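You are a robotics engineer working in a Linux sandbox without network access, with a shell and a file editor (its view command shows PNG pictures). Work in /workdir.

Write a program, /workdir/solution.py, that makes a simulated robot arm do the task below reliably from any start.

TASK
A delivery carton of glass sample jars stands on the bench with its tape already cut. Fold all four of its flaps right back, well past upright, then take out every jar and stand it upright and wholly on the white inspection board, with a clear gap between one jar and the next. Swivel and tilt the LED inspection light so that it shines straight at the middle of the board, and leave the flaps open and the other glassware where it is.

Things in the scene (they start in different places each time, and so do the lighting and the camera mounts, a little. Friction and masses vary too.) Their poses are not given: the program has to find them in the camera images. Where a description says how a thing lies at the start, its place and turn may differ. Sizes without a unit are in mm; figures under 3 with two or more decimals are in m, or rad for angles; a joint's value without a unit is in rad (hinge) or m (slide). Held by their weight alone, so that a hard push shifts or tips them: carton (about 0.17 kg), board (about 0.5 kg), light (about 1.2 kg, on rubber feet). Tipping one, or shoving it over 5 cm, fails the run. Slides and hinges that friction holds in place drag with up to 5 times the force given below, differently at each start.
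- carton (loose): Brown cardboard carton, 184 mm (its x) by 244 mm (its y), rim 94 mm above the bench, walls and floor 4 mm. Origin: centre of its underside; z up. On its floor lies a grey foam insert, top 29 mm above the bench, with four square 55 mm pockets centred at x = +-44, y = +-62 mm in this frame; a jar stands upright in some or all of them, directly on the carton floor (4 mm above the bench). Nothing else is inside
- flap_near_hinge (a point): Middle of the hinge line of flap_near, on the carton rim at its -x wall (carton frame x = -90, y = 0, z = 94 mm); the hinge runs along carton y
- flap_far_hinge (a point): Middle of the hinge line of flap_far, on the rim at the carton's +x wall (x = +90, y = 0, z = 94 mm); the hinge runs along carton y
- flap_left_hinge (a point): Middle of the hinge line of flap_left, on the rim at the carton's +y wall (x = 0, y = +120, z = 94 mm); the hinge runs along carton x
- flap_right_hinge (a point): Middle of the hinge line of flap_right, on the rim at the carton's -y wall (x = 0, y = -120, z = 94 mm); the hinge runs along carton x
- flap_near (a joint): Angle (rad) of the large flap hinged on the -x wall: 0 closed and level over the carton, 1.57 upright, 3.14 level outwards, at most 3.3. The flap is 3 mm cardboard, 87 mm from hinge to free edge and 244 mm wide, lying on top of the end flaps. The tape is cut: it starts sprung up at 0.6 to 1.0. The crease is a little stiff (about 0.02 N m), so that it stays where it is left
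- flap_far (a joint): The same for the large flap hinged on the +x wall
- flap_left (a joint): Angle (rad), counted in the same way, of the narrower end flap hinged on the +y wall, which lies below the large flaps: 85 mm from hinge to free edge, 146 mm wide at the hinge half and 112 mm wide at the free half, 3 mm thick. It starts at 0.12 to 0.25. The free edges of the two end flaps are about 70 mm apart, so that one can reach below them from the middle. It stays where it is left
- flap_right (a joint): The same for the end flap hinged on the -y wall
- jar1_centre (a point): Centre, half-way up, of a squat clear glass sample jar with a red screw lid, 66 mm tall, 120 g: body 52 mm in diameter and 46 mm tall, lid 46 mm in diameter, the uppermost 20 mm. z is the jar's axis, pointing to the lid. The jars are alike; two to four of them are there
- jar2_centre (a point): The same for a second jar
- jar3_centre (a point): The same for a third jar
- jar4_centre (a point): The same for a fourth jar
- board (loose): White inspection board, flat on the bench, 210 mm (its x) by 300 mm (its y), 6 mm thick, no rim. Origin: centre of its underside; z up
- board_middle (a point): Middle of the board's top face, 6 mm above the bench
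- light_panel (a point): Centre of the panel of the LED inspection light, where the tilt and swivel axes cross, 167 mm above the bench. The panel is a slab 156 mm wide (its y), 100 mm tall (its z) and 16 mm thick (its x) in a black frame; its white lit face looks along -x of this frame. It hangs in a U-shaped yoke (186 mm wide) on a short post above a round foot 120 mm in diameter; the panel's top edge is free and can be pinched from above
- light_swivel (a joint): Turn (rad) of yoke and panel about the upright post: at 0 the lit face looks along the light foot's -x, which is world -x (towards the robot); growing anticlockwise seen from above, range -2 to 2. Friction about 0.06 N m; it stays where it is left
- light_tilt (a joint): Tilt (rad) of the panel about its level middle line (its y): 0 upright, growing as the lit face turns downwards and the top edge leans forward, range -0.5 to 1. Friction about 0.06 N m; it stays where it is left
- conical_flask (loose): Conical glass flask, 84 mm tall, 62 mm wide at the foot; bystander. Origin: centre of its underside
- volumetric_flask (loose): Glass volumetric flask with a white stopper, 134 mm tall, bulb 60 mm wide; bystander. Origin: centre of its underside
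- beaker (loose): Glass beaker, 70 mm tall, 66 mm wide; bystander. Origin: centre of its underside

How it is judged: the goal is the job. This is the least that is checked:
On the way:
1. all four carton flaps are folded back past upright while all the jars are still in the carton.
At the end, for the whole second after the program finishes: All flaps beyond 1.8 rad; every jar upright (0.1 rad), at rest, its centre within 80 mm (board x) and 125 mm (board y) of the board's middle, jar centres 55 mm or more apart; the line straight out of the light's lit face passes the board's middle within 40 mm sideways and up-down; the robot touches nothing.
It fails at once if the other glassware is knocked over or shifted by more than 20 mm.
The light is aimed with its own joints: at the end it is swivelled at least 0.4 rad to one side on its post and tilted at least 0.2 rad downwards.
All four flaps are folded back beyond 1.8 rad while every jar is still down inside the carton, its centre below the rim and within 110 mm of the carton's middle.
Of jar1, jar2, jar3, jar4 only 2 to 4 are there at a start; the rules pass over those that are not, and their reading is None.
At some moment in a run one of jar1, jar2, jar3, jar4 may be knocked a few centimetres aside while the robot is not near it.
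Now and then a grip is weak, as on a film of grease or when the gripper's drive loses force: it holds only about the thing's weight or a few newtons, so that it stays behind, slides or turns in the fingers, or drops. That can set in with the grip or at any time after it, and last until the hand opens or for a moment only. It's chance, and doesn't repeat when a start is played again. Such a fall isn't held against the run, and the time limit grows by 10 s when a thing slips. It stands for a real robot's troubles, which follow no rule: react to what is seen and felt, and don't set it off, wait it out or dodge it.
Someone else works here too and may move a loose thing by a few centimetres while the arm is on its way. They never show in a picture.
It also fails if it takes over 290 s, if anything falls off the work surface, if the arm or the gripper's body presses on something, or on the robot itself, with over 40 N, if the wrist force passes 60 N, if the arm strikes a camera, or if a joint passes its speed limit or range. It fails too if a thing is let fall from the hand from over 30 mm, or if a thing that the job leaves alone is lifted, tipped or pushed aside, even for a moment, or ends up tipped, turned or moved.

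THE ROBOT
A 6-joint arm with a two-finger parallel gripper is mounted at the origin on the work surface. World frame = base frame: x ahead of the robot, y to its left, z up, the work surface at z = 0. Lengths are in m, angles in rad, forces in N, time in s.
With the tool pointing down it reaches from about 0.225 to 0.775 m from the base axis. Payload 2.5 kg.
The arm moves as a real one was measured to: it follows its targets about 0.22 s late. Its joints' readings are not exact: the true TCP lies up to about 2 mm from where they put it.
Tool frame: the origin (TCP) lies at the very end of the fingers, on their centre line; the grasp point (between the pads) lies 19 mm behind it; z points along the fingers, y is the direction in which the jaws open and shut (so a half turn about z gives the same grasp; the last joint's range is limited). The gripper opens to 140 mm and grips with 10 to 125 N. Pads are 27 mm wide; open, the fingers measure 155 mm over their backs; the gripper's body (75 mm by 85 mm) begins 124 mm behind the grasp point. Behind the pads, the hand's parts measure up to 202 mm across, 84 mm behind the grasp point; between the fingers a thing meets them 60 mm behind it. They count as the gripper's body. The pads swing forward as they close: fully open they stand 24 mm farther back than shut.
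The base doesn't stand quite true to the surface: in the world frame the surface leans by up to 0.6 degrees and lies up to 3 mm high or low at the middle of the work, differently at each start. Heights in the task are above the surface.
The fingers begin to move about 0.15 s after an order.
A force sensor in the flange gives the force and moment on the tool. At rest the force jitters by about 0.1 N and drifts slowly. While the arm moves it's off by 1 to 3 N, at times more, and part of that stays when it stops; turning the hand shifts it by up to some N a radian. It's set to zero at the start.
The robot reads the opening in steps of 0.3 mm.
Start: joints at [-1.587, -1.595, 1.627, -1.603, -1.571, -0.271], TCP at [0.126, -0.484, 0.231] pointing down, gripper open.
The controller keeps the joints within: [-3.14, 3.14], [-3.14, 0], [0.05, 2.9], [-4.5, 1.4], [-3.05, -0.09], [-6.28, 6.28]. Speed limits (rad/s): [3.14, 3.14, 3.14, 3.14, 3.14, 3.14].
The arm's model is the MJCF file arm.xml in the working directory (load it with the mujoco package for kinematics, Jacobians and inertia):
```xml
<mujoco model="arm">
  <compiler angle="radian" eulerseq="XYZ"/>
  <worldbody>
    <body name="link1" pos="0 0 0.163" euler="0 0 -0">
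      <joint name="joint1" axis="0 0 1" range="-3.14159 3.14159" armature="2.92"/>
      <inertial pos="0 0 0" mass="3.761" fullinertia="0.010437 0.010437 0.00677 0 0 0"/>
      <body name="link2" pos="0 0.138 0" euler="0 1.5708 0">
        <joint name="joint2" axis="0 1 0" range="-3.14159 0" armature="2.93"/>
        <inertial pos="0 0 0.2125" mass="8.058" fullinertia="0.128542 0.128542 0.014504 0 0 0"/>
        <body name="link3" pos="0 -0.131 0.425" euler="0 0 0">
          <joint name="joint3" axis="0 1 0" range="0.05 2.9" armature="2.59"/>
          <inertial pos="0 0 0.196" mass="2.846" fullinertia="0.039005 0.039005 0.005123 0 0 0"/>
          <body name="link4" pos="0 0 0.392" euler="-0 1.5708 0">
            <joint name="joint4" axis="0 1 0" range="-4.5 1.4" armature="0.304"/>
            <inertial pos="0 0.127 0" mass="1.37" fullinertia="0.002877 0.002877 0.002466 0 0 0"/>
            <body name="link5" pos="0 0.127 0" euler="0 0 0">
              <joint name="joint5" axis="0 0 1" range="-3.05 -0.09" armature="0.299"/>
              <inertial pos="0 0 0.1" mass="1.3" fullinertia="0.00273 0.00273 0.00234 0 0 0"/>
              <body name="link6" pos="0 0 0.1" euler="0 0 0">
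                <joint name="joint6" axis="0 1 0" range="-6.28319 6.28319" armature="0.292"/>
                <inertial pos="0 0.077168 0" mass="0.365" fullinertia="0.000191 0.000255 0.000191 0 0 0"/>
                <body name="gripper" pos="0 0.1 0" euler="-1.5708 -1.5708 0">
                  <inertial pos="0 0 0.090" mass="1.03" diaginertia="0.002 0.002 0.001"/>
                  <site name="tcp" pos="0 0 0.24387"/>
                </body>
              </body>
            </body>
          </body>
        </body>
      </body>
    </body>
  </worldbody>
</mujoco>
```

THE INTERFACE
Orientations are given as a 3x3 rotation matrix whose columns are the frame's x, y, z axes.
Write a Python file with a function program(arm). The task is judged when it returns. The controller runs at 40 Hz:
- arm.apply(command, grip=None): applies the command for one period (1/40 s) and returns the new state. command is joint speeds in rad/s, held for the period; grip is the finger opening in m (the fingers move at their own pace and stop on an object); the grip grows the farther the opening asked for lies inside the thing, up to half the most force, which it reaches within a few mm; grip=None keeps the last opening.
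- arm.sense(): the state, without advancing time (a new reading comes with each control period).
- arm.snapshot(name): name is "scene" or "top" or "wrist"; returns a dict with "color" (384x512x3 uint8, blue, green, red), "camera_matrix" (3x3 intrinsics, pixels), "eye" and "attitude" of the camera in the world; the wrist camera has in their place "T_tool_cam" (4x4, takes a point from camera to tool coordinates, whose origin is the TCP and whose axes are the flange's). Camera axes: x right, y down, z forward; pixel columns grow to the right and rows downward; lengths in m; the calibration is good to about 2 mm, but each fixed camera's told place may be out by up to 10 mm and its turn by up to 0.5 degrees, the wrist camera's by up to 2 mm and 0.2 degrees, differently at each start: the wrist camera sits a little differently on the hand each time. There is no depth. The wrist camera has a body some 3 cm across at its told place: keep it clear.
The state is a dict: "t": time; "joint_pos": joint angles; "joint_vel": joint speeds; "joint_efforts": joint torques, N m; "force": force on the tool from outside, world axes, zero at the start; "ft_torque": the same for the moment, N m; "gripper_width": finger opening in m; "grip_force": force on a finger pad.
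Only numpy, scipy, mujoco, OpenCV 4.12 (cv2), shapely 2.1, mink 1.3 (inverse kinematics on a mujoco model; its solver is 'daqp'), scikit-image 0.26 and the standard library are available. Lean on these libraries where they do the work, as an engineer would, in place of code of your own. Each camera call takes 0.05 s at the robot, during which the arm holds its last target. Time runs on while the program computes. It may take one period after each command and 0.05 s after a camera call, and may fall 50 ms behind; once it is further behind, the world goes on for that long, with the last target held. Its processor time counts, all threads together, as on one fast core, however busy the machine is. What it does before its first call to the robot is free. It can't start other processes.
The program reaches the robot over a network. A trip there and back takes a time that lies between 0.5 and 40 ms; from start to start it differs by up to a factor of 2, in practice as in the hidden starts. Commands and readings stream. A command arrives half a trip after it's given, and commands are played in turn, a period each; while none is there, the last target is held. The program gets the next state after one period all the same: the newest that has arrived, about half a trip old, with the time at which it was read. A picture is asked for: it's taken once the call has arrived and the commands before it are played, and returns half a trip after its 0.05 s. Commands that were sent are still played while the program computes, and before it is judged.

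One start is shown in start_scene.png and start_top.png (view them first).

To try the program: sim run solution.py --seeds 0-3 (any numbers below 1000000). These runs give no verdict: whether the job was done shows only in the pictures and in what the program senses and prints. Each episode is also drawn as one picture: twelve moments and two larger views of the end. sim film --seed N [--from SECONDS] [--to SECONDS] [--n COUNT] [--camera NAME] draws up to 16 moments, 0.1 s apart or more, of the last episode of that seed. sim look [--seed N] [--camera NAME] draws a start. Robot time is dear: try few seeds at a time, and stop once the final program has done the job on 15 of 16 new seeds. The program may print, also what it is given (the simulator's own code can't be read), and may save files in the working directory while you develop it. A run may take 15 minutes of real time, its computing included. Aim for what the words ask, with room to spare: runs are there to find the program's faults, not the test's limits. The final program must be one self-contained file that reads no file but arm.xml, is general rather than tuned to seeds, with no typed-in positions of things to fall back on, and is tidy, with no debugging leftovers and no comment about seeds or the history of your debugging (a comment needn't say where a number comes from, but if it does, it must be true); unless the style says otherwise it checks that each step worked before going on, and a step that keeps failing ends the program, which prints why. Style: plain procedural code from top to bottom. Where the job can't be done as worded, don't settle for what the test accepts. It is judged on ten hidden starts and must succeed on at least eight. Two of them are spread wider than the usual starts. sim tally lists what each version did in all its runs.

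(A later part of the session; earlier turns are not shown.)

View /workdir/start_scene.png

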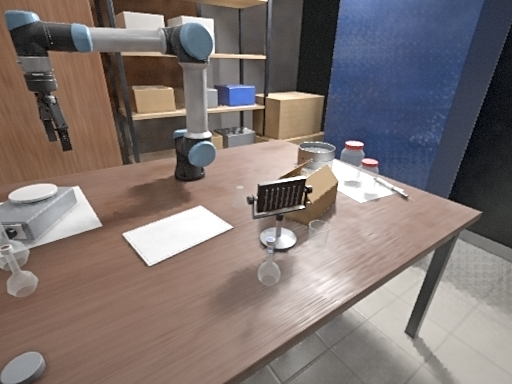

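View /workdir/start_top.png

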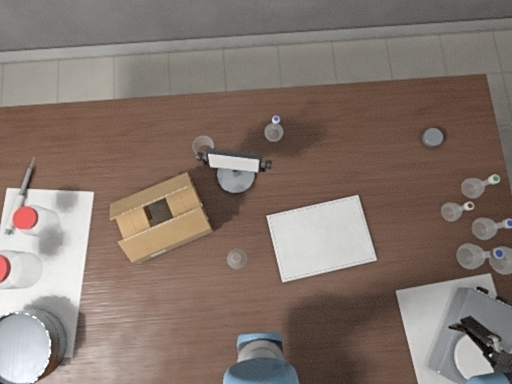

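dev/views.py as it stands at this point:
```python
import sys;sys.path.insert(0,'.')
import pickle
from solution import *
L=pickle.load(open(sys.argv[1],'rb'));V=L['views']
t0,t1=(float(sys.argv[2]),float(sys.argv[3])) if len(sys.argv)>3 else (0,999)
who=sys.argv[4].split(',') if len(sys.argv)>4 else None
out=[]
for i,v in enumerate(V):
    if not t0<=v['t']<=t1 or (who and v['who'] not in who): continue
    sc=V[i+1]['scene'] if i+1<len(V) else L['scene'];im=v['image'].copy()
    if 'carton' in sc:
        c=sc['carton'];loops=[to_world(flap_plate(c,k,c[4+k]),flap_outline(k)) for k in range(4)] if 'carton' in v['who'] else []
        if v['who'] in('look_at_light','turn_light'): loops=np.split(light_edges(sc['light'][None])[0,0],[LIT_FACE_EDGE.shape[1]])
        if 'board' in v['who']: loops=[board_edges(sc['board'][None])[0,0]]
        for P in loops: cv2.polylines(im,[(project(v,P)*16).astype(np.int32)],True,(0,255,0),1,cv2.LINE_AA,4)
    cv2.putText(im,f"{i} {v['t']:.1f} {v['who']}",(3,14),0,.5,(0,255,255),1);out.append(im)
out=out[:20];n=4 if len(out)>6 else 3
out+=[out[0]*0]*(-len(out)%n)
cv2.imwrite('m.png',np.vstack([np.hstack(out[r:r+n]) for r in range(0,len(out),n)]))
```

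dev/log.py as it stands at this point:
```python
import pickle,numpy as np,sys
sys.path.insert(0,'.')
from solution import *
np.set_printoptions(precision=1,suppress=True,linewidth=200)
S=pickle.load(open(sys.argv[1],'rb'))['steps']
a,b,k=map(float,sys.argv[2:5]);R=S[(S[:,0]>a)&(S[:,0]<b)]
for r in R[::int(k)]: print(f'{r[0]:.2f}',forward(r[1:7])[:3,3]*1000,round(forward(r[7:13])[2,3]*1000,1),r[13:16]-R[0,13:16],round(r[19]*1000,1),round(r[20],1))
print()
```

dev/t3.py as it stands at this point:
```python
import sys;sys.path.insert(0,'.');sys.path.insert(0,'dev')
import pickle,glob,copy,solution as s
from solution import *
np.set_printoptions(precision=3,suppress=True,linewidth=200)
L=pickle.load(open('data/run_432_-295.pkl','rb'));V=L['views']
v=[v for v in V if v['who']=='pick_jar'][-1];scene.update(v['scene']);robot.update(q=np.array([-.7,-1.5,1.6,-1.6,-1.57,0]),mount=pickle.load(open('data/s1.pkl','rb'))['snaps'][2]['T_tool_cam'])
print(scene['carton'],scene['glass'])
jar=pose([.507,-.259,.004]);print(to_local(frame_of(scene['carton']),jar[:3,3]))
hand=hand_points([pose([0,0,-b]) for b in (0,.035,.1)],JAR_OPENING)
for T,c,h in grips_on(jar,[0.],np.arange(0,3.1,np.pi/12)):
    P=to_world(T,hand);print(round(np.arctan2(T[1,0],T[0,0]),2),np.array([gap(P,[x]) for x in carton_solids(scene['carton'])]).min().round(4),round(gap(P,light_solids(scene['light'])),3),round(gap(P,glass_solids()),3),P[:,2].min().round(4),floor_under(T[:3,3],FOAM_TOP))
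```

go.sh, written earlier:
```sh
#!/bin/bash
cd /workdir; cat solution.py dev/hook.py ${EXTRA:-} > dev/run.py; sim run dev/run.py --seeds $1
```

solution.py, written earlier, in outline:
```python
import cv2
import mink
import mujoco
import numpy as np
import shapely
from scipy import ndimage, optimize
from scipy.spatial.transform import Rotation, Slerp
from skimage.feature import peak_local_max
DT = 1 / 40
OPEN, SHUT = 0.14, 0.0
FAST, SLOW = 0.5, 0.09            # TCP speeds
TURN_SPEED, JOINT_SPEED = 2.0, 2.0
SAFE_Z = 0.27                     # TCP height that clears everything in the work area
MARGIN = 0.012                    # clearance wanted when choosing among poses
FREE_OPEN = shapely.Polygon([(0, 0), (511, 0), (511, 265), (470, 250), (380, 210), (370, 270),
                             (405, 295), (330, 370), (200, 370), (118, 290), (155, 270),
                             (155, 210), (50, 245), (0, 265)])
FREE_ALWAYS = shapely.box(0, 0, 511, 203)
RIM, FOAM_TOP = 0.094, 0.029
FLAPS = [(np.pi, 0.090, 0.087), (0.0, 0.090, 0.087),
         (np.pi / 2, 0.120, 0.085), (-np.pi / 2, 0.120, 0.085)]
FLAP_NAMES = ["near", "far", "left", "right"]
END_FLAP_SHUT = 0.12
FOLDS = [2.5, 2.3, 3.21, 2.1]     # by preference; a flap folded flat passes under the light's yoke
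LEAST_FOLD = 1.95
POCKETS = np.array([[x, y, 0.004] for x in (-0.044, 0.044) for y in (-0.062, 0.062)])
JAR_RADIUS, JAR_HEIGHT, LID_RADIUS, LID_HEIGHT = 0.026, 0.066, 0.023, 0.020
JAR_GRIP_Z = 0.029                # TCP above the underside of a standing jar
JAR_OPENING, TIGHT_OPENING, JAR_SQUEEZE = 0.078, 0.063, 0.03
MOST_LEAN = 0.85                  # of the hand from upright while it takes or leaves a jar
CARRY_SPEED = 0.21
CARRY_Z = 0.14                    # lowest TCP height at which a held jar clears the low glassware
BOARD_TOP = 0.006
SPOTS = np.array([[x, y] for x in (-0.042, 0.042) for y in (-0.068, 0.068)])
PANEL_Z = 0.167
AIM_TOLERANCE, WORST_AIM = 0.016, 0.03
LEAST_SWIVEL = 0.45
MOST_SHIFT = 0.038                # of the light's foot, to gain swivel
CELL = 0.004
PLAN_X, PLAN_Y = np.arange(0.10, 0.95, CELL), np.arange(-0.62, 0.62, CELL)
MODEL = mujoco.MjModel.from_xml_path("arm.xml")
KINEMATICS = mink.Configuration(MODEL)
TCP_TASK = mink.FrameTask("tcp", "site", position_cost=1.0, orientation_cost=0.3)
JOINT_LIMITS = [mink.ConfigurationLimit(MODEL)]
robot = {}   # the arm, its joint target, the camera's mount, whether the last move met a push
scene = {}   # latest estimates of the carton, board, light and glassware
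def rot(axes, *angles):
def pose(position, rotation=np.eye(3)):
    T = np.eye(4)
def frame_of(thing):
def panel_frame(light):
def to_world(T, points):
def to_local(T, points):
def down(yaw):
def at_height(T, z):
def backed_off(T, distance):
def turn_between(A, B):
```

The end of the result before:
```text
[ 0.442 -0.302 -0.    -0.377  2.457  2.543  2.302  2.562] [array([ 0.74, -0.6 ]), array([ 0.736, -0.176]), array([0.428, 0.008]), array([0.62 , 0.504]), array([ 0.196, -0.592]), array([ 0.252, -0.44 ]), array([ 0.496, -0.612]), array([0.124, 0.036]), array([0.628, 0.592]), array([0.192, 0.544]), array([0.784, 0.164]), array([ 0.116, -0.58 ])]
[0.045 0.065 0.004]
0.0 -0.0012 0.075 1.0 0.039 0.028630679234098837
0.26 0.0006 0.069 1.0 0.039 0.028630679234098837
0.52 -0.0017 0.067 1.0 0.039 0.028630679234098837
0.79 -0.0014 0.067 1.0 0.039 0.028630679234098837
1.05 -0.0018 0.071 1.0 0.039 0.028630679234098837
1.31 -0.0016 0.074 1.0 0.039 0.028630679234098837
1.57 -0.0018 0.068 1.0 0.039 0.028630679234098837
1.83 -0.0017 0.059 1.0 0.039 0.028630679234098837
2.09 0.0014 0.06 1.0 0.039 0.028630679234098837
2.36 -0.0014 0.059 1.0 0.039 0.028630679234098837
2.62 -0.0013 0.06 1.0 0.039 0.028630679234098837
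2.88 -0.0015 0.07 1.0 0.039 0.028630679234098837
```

```bash
cd /workdir && sim run solution.py --seeds 310-317 | grep -v drawn
```

```text
seed 310: ran (136.11 s, 7.42 s of it while the program computed)
  peaks (forces smoothed over 0.04 s; joint_speed as a share of its limit): {'wrist_N': 16.77, 'joint_speed': 0.63}
  printed:
    flaps folded back to [2.44 2.46 2.39 2.46]
    the grip on the jar is poor: gripping again
    done: 3 jars on the board; the light is aimed within 2 mm of its middle
seed 311: ran (116.47 s, 7.37 s of it while the program computed)
  peaks (forces smoothed over 0.04 s; joint_speed as a share of its limit): {'wrist_N': 16.48, 'joint_speed': 0.63}; upsets: ['jar2 knocked at 36.2 s']
  printed:
    flaps folded back to [2.45 2.51 2.38 3.22]
    done: 2 jars on the board; the light is aimed within 4 mm of its middle
seed 312: ran (113.69 s, 6.34 s of it while the program computed)
  peaks (forces smoothed over 0.04 s; joint_speed as a share of its limit): {'wrist_N': 14.61, 'joint_speed': 0.63}; upsets: ['jar2 knocked at 21.8 s', 'board was moved 31 mm at 60.2 s']
  printed:
    flaps folded back to [2.45 2.49 2.45 2.51]
    the board has moved
    done: 2 jars on the board; the light is aimed within 4 mm of its middle
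seed 313: ran (116.27 s, 7.64 s of it while the program computed)
  peaks (forces smoothed over 0.04 s; joint_speed as a share of its limit): {'wrist_N': 16.55, 'joint_speed': 0.63}; upsets: ['jar4 knocked at 58.9 s', 'board was moved 16 mm at 60.7 s']
  printed:
    flaps folded back to [2.4  2.48 2.45 2.3 ]
    the board has moved
    done: 2 jars on the board; the light is aimed within 6 mm of its middle
seed 314: ran (121.38 s, 6.93 s of it while the program computed)
  peaks (forces smoothed over 0.04 s; joint_speed as a share of its limit): {'wrist_N': 11.87, 'joint_speed': 0.63}; upsets: ['jar3 knocked at 37.5 s', 'board was moved 18 mm at 63.6 s']
  printed:
    flaps folded back to [2.41 2.49 2.47 2.51]
    the board has moved
    done: 2 jars on the board; the light is aimed within 6 mm of its middle
seed 315: ran (141.34 s, 8.55 s of it while the program computed)
  peaks (forces smoothed over 0.04 s; joint_speed as a share of its limit): {'wrist_N': 17.03, 'joint_speed': 0.63}; upsets: ['jar3 knocked at 60.0 s']
  printed:
    flaps folded back to [2.49 2.53 2.59 2.45]
    the grip on the jar is poor: gripping again
    done: 3 jars on the board; the light is aimed within 8 mm of its middle
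seed 316: ran (71.78 s, 5.3 s of it while the program computed)
  peaks (forces smoothed over 0.04 s; joint_speed as a share of its limit): {'wrist_N': 46.63, 'joint_speed': 0.63}; upsets: ['jar1 knocked at 18.2 s']
  printed:
    turning the light's head out of the flaps' way
    the carton has moved
    turning the light's head out of the flaps' way
    the carton has moved
    the carton has moved
    stopped: the far flap does not stay folded back
seed 317: ran (136.0 s, 7.85 s of it while the program computed)
  peaks (forces smoothed over 0.04 s; joint_speed as a share of its limit): {'wrist_N': 15.1, 'joint_speed': 0.63}; upsets: ['board was moved 32 mm at 61.6 s']
  printed:
    flaps folded back to [2.5  3.2  2.51 2.53]
    the board has moved
    done: 3 jars on the board; the light is aimed within 2 mm of its middle
8 run
```

```bash
cd /workdir && cp $(ls -t pics/film_*_316.png | head -1) m.png; dev/go.sh 316 2>&1 | grep -v np.True_x
```

View /workdir/m.png

```text
seed 316: ran (60.39 s, 5.19 s of it while the program computed)
  peaks (forces smoothed over 0.04 s; joint_speed as a share of its limit): {'wrist_N': 39.92, 'joint_speed': 0.62}; upsets: ['jar1 knocked at 18.2 s']
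  printed:
       3.3 look_at_board [ 0.459 -0.263  0.002  0.318]
       5.2 look_at_light (array([ 0.709,  0.09 ,  0.004,  0.218, -0.219]), array([0.953, 0.36 ]))
       7.2 look_at_carton [0.545 0.314 0.009 0.294 0.832 0.669 0.12  0.12 ]
      14.5 fold_flap (0, 2.5)
      17.6 look_at_carton [ 0.561  0.318  0.01   0.299  3.129 -0.602  0.12   0.12 ]
      17.6 turning the light's head out of the flaps' way
      19.4 look_at_light (array([ 0.71 ,  0.091,  0.004,  0.218, -0.211]), array([0.953, 0.36 ]))
      21.4 fit_edges 0.57
      21.4 fit_edges 0.57
      29.3 look_at_light (array([ 0.709,  0.09 ,  0.004,  0.024, -0.179]), array([0.955, 0.361]))
      30.9 look_at_carton [ 0.559  0.317  0.01   0.291  3.133 -0.452  0.12   0.12 ]
      35.3 move ('STOP', array([0.539, 0.314, 0.102]), np.True_)
      36.3 fold_flap (1, 2.5)
      39.4 look_at_carton [ 0.56   0.317  0.016  0.292  3.212 -0.216  0.12   0.12 ]
      41.8 the carton has moved
      41.8 fold_flap (1, 2.5)
      44.9 look_at_carton [ 0.56   0.318  0.016  0.291  3.212 -0.119  0.12   0.12 ]
      47.6 the carton has moved
      47.6 fold_flap (1, 2.5)
      50.6 look_at_carton [ 0.56   0.317  0.016  0.294  3.213 -0.853  0.12   0.12 ]
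      54.6 move ('STOP', array([0.57 , 0.322, 0.065]), np.True_)
      55.5 fold_flap (1, 2.5)
      58.8 look_at_carton [ 0.558  0.317  0.018  0.296  3.227 -0.132  0.12   0.12 ]
      59.1 stopped: the far flap does not stay folded back
      59.1 grip dips at []
      59.1 saved data/run_532_308.pkl
seed 316 drawn, picture: /workdir/pics/film_48_316.png
1 run
```

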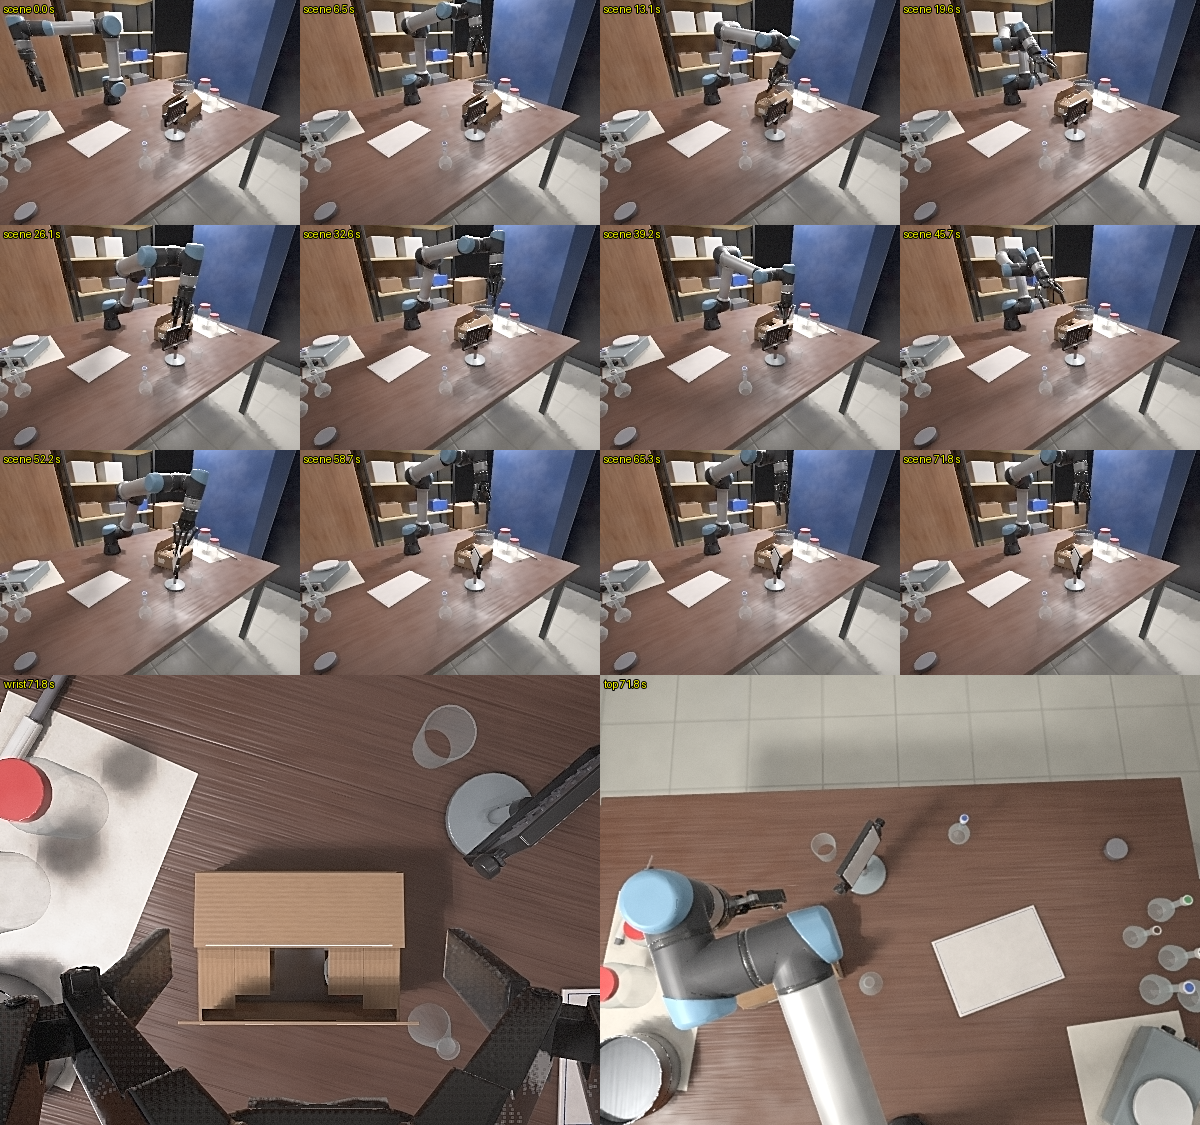

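```bash
cd /workdir && python dev/views.py data/run_532_308.pkl 6 31 look_at_carton,carton_still_there; python dev/log.py data/run_532_308.pkl 10 14.6 4; sim film --seed 316 --from 10.5 --to 14.3 --n 12 --camera wrist
```

View /workdir/m.png

```text
10.01 [535.9 313.5 196.7] 182.7 [0. 0. 0.] 0.0 0.0
10.11 [535.8 313.7 190. ] 175.7 [-0.3 -0.1 -0.4] 0.0 0.0
10.21 [535.8 313.7 183.1] 168.7 [-0.7  0.2 -1.3] 0.0 0.0
10.31 [535.8 313.8 176.2] 161.6 [-0.4  0.2 -0.3] 0.0 0.0
10.41 [535.8 313.8 169.2] 154.8 [-0.3 -0.2 -0.6] 0.0 0.0
10.51 [535.7 313.8 162.3] 151.8 [-1.1  0.2 -0.3] 0.0 0.0
10.61 [535.6 313.7 156.8] 151.7 [-0.9 -0.4 -0. ] 0.0 0.0
10.71 [535.6 313.7 153.9] 151.7 [-0.8  0.7 -0.5] 0.0 0.0
10.81 [535.6 313.7 152.6] 151.7 [-0.9  0.2 -0.4] 0.0 0.0
10.91 [535.6 313.7 152.1] 151.7 [-0.9  0.2 -0.6] 0.0 0.0
11.01 [535.6 313.7 151.9] 151.7 [-0.9 -0.3 -0.8] 0.0 0.0
11.11 [535.4 313.6 151.8] 151.8 [ 0.1  0.  -0.7] 0.0 0.0
11.21 [533.2 312.9 151.7] 152.3 [ 0.6 -0.  -0.5] 0.0 0.0
11.31 [528.5 311.5 151.9] 156.7 [-0.3 -0.  -0.8] 0.0 0.0
11.41 [522.8 309.7 153.8] 162.1 [-0.6 -0.  -0.3] 0.0 0.0
11.51 [517.2 308.  157.6] 166.9 [ 0.5  1.2 -2. ] -0.0 0.5
11.61 [511.3 306.2 162. ] 170.8 [-0.  -0.2 -2.5] -0.0 0.5
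11.71 [505.2 304.3 166.3] 173.1 [ 1.1 -0.3 -1.1] -0.0 0.5
11.81 [498.5 302.2 169.8] 174.0 [ 0.7  0.8 -1.5] -0.0 0.5
11.91 [491.4 300.1 172.1] 174.3 [ 0.7 -0.2 -1.6] -0.0 0.6
12.01 [483.9 297.8 173.3] 174.2 [ 1.1  0.7 -1.3] -0.0 0.5
12.11 [476.5 295.4 173.7] 173.6 [ 1.   0.5 -1.7] -0.0 0.5
12.21 [468.9 293.1 173.5] 172.3 [ 0.4  0.7 -2.8] -0.0 0.5
12.31 [461.5 290.8 172.9] 170.0 [1.2 1.  0. ] -0.0 0.7
12.41 [454.1 288.5 171.6] 166.9 [0.6 0.9 0.3] -0.0 0.7
12.51 [446.8 286.3 169.3] 162.9 [1.7 0.4 0.1] -0.0 0.6
12.61 [439.8 284.1 166.2] 158.2 [ 0.9  0.1 -0.2] -0.0 0.6
12.71 [433.2 282.1 162.4] 152.6 [ 0.9 -0.4 -0.6] -0.0 0.6
12.81 [427.1 280.2 157.7] 146.5 [ 0.7  0.  -1.5] -0.0 0.5
12.91 [421.6 278.5 152.3] 141.5 [ 0.1  1.1 -1.5] -0.0 0.5
13.01 [417.2 277.1 146.9] 141.0 [ 0.8  0.2 -2.3] -0.0 0.5
13.11 [414.5 276.2 143.5] 141.0 [ 1.   0.4 -2.5] -0.0 0.5
13.21 [413.2 275.9 142. ] 141.0 [ 1.5 -0.5 -1.6] -0.0 0.5
13.31 [412.7 275.7 141.4] 141.0 [ 0.5  0.1 -1.9] -0.0 0.5
13.41 [412.4 275.6 141.1] 141.0 [ 1.  -0.4 -2.1] -0.0 0.5
13.51 [412.3 275.6 141.1] 141.0 [ 0.6 -0.1 -2.3] -0.0 0.5
13.61 [412.3 275.6 141.1] 146.2 [ 0.6 -0.3 -2.8] -0.0 0.6
13.71 [413.2 275.9 143.1] 162.9 [-0.9 -0.2 -4.6] -0.0 0.1
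13.81 [417.6 277.3 151.4] 179.6 [-1.  -0.6 -3.2] -0.0 0.0
13.91 [424.6 279.4 164.1] 184.8 [-1.5 -0.4 -3.3] -0.0 0.0
14.01 [430.3 281.2 174.9] 184.8 [-0.4 -0.2 -2.7] -0.0 0.0
14.11 [433.  282.  180.5] 184.8 [-0.5  0.1 -2.1] -0.0 0.0
14.21 [434.2 282.4 183. ] 184.8 [-0.5  0.1 -2.5] -0.0 0.0
14.31 [434.7 282.5 184.1] 184.8 [-0.7 -0.4 -3.4] -0.0 0.0
14.41 [434.8 282.6 184.5] 184.8 [-0.4 -0.5 -2.5] -0.0 0.0
14.51 [434.9 282.6 184.7] 184.9 [-0.5 -0.5 -2.9] -0.0 0.0

picture: /workdir/pics/part_3_316.png
```

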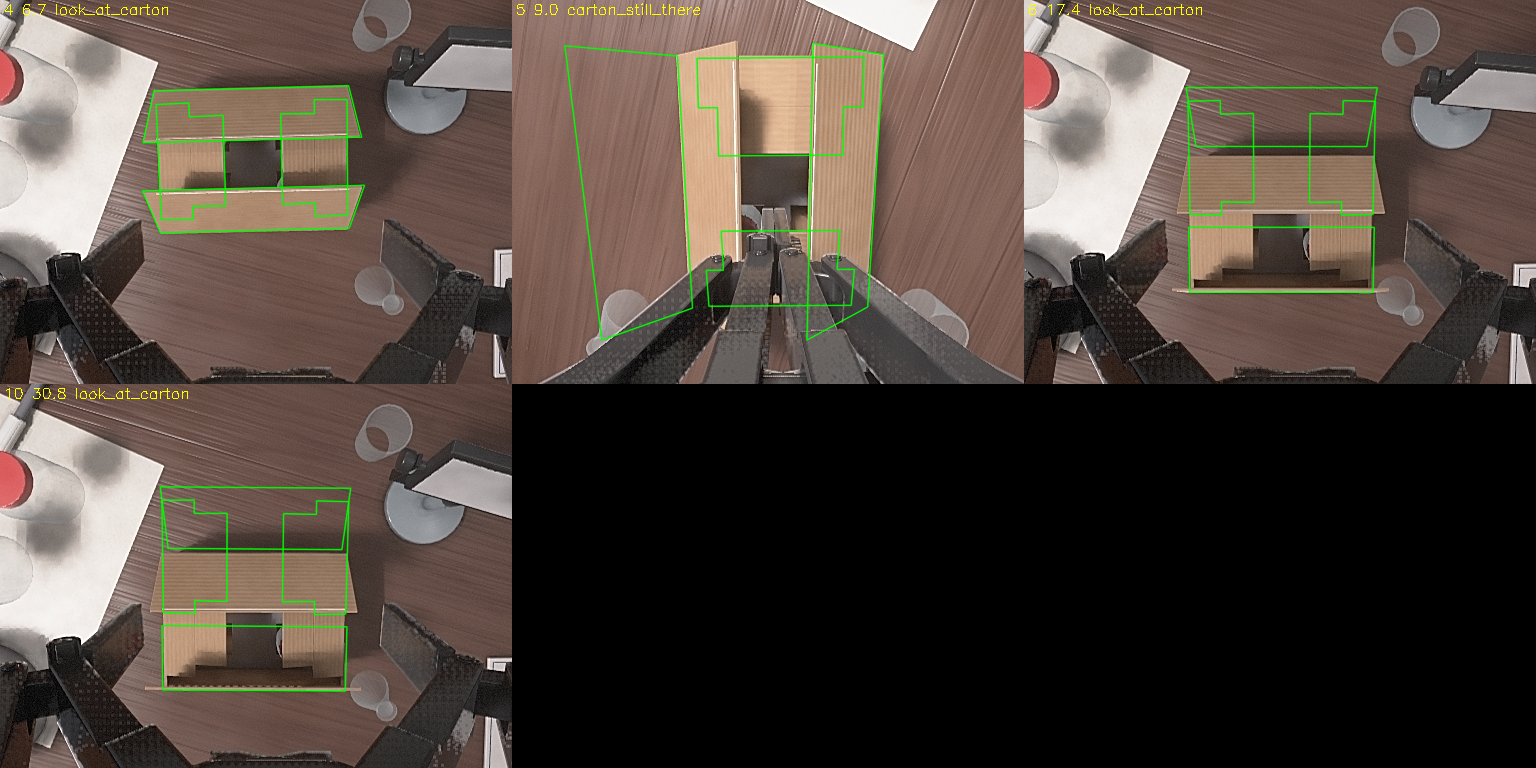

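View /workdir/pics/part_3_316.png

```bash
cd /workdir && cat > dev/t3.py <<'E'
import sys;sys.path.insert(0,'.')
import pickle,glob,os
from solution import *
np.set_printoptions(precision=1,suppress=True,linewidth=200)
for f in sorted(glob.glob('data/run_*.pkl'),key=os.path.getmtime):
    L=pickle.load(open(f,'rb'));E=L['events'];prev=None;out=[];fold=None
    for t,n,s in E:
        if n=='fold_flap': fold=s
        if n=='look_at_carton':
            if fold is not None: out.append((fold[0],(1000*to_local(flap_frame(prev,fold[0]),flap_frame(s,fold[0])[:3,3]))[0].round(0).item(),round(float(s[4+fold[0]]),2)))
            prev=s;fold=None
    print(f,max(len(s[0]) if isinstance(s,tuple) else len(s) for t,n,s in E+[(0,'jars_by_board',[])] if n=='jars_by_board'),out)
E
python dev/t3.py
```

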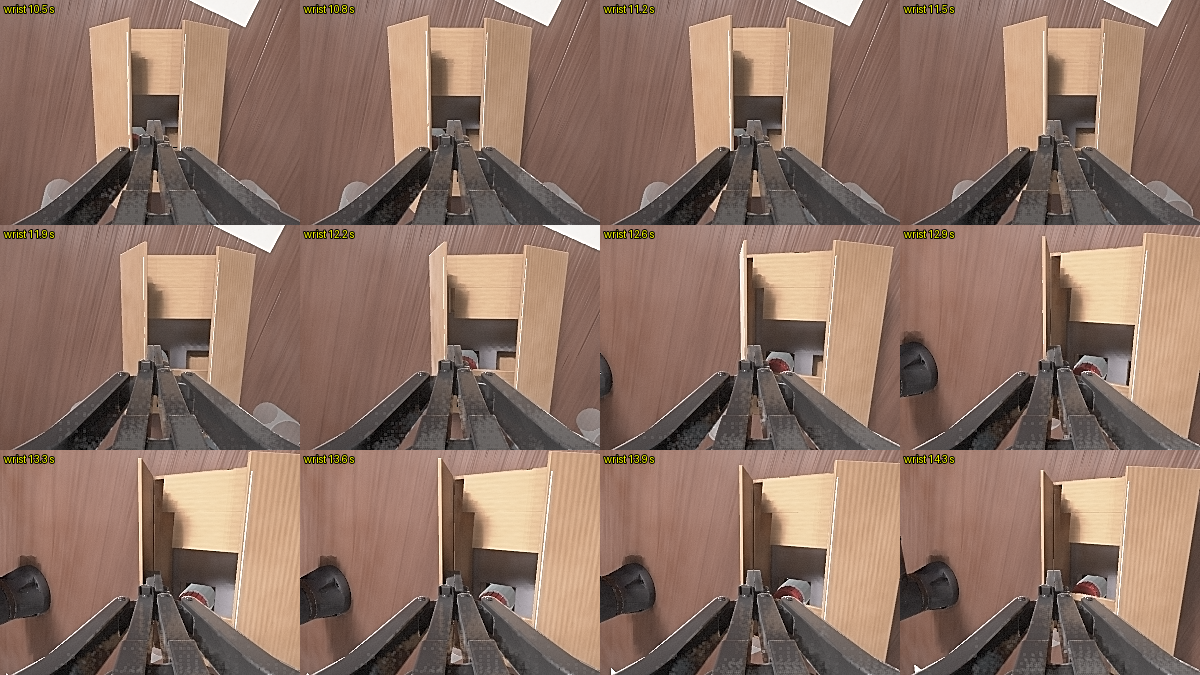

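```text
data/run_452_244.pkl 3 [(0, 1.0, 2.46), (1, 1.0, 2.52), (2, 2.0, 2.52), (3, 0.0, 2.5)]
data/run_464_248.pkl 3 [(0, -0.0, 2.44), (1, -0.0, 2.51), (2, 0.0, 2.47), (3, -0.0, 2.49)]
data/run_524_236.pkl 4 [(0, -0.0, 2.45), (1, -1.0, 2.52), (2, 0.0, 2.49), (3, 0.0, 3.19)]
data/run_508_164.pkl 2 [(0, 1.0, 2.46), (1, 1.0, 3.17), (2, 0.0, 2.52), (3, 0.0, 2.41)]
data/run_468_132.pkl 2 [(0, -1.0, 2.41), (1, -1.0, 2.5), (2, 7.0, 2.42), (3, 1.0, 2.39)]
data/run_472_336.pkl 4 [(0, -0.0, 2.41), (1, -2.0, 2.51), (2, 1.0, 2.43), (3, -0.0, 2.46)]
data/run_460_340.pkl 4 [(0, -1.0, 2.41), (1, -1.0, 2.49), (2, -0.0, 2.47), (3, -0.0, 2.46)]
data/run_544_-259.pkl 2 [(0, -1.0, 2.49), (1, -3.0, 2.52), (2, 2.0, 2.52), (3, 4.0, 2.48)]
data/run_588_116.pkl 4 [(0, -0.0, 2.39), (1, 3.0, 3.2), (2, 1.0, 2.43), (3, -0.0, 2.36)]
data/run_600_140.pkl 4 [(0, -0.0, 2.41), (1, -0.0, 2.51), (2, -0.0, 2.49), (3, -0.0, 3.17)]
data/run_536_-115.pkl 2 [(0, -0.0, 2.46), (1, 3.0, 3.24), (2, 5.0, 2.36), (3, 0.0, 2.48)]
data/run_548_-163.pkl 0 [(0, -0.0, 2.49), (1, -0.0, 2.49), (2, -0.0, 3.21), (3, -0.0, 2.5)]
data/run_464_324.pkl 2 [(0, -0.0, 2.44), (1, 0.0, 2.49), (2, -0.0, 2.46), (3, 1.0, 2.47)]
data/run_432_-295.pkl 3 [(0, 0.0, 2.39), (1, 1.0, 2.52), (2, -1.0, 2.28), (3, 0.0, 2.57)]
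data/run_532_308.pkl 0 [(0, -16.0, 3.13), (1, 1.0, -0.22), (1, 0.0, -0.12), (1, -0.0, -0.85), (1, -1.0, -0.13)]
```

```bash
cd /workdir && cat > dev/mini.py <<'E'
# own small model: a carton with one flap, and two fingers driven along a path
import sys;sys.path.insert(0,'.')
import solution as s
from solution import *
np.set_printoptions(precision=2,suppress=True,linewidth=200)
def model(mu,tau,m,muf,L):
    return mujoco.MjModel.from_xml_string(f'''<mujoco><compiler angle="radian"/><option timestep=".002" cone="elliptic" impratio="10" integrator="implicitfast"/>
<default><geom solref=".006 1" friction="{mu}"/></default><worldbody><geom type="plane" size="1 1 1" contype="1" conaffinity="1"/>
<body pos="-.09 0 0"><freejoint/><geom type="box" size=".092 .122 .02" pos="0 0 .02" mass="{m}" contype="1" conaffinity="1"/>
<body pos=".09 0 .094"><joint name="h" axis="0 1 0" frictionloss="{tau}" armature="2e-4" damping=".001" solreffriction=".005 1" solimpfriction=".99 .999 .001"/><geom type="box" size="{L/2} .1 .0015" pos="{-L/2} 0 0" mass=".012" contype="2" conaffinity="2"/></body></body>
<body gravcomp="1"><joint name="x" type="slide" axis="1 0 0"/><joint name="z" type="slide" axis="0 0 1"/><joint name="l" axis="0 -1 0" armature=".02"/><inertial pos="0 0 0" mass="1" diaginertia=".01 .01 .01"/>
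<body gravcomp="1"><joint name="a" type="slide" axis="-1 0 0"/><geom type="box" size=".00375 .0135 .035" pos="-.00375 0 .035" mass=".2" contype="2" conaffinity="0" friction="{muf}"/></body>
<body gravcomp="1"><joint name="b" type="slide" axis="1 0 0"/><geom type="box" size=".00375 .0135 .035" pos=".00375 0 .035" mass=".2" contype="2" conaffinity="0" friction="{muf}"/></body>
</body></worldbody><actuator><position joint="x" kp="8000" kv="200"/><position joint="z" kp="8000" kv="200"/><position joint="l" kp="300" kv="5"/><position joint="a" kp="8000" kv="80"/><position joint="b" kp="8000" kv="80"/></actuator></mujoco>''')
def sample(legs):
    t=[0];P=[legs[0][0]]
    for p,v in legs[1:]:
        p=np.array(p);t.append(t[-1]+max(np.linalg.norm(p[:2]-P[-1][:2])/v,abs(p[2]-P[-1][2])/min(2,8*v),1e-4));P.append(p)
    w=np.hanning(17 if max(v for _,v in legs)>.2 else 9);w/=w.sum();ticks=np.arange(-len(w)+2,t[-1]/DT+len(w)+16)*DT
    return np.transpose([np.convolve(np.interp(ticks,t,c),w,'valid') for c in np.transpose(P)])
def run(legs,th0,mu,tau,m=.4,muf=1,err=(0,0),L=.087):
    M=model(mu,tau,m,muf,L);D=mujoco.MjData(M);P=sample(legs)+[*err,0,0];u=P[0].copy();f=lambda u:[*u[:3],u[3]/2,u[3]/2]
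    D.qpos[7]=th0;D.qpos[8:]=f(u);mx=0;lift=0
    for p in P:
        for _ in range(12):
            u+=(p-u)*.002/.09;D.ctrl[:]=f(u);mujoco.mj_step(M,D);mx=max(mx,abs(D.qpos[0]+.09));lift=max(lift,abs(2*D.qpos[5]))
    return 1000*mx,D.qpos[7],lift
C=np.array([-.09,0,0,0,0,0,0,0.])
def flat(T,g=0): return np.array([T[0,3],T[2,3],np.arctan2(T[0,2],-T[2,2]),g])
def old(th0,v,end=2.5): return [(flat(fold_pose(C,1,th0,.012)),.08)]+[(flat(fold_pose(C,1,a)),v(a)) for a in sweep(th0,end)]
def table(name,legs,th0,**k):
    print(f'{name:26}',' | '.join('%3.0f %.2f %.2f'%run(legs,th0,mu,tau,m,muf,**k) for mu,tau,m,muf in [(.6,.03,.4,1),(.4,.1,.4,1),(.33,.1,.4,1),(.3,.1,.4,1),(.3,.1,.4,.6),(.25,.1,.4,1),(.25,.1,.33,1),(.2,.1,.33,.6)]))
if __name__=='__main__':
    for v in (.08,.15,.2,.3,.4): table(f'old v={v}',old(.8,lambda a:v),.8)
E
python dev/mini.py
```

```text
old v=0.08                   0 2.52 0.00 |   3 2.50 0.00 |  10 2.42 0.00 |  51 1.69 0.00 |  63 1.39 0.00 |  73 1.18 0.00 | 120 0.64 0.00 |  20 0.83 0.00
old v=0.15                   0 2.52 0.01 |  12 2.40 0.00 |  61 1.44 0.00 |  69 1.27 0.00 |  72 1.20 0.00 |  77 1.11 0.00 | 100 0.85 0.00 |  27 0.86 0.00
old v=0.2                    0 2.52 0.01 |  19 2.31 0.00 |  67 1.31 0.00 |  72 1.20 0.00 |  74 1.16 0.00 |  77 1.10 0.00 |  85 1.01 0.00 |  35 0.88 0.00
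old v=0.3                    0 2.52 0.06 |  54 1.61 0.01 |  75 1.13 0.00 |  78 1.08 0.00 |  79 1.07 0.00 |  85 1.01 0.00 |  89 0.97 0.00 |  94 0.92 0.00
old v=0.4                    0 2.52 0.09 |  61 1.43 0.03 |  76 1.11 0.01 |  78 1.08 0.01 |  77 1.10 0.01 |  86 1.00 0.00 |  90 0.96 0.01 |  95 0.91 0.00
```

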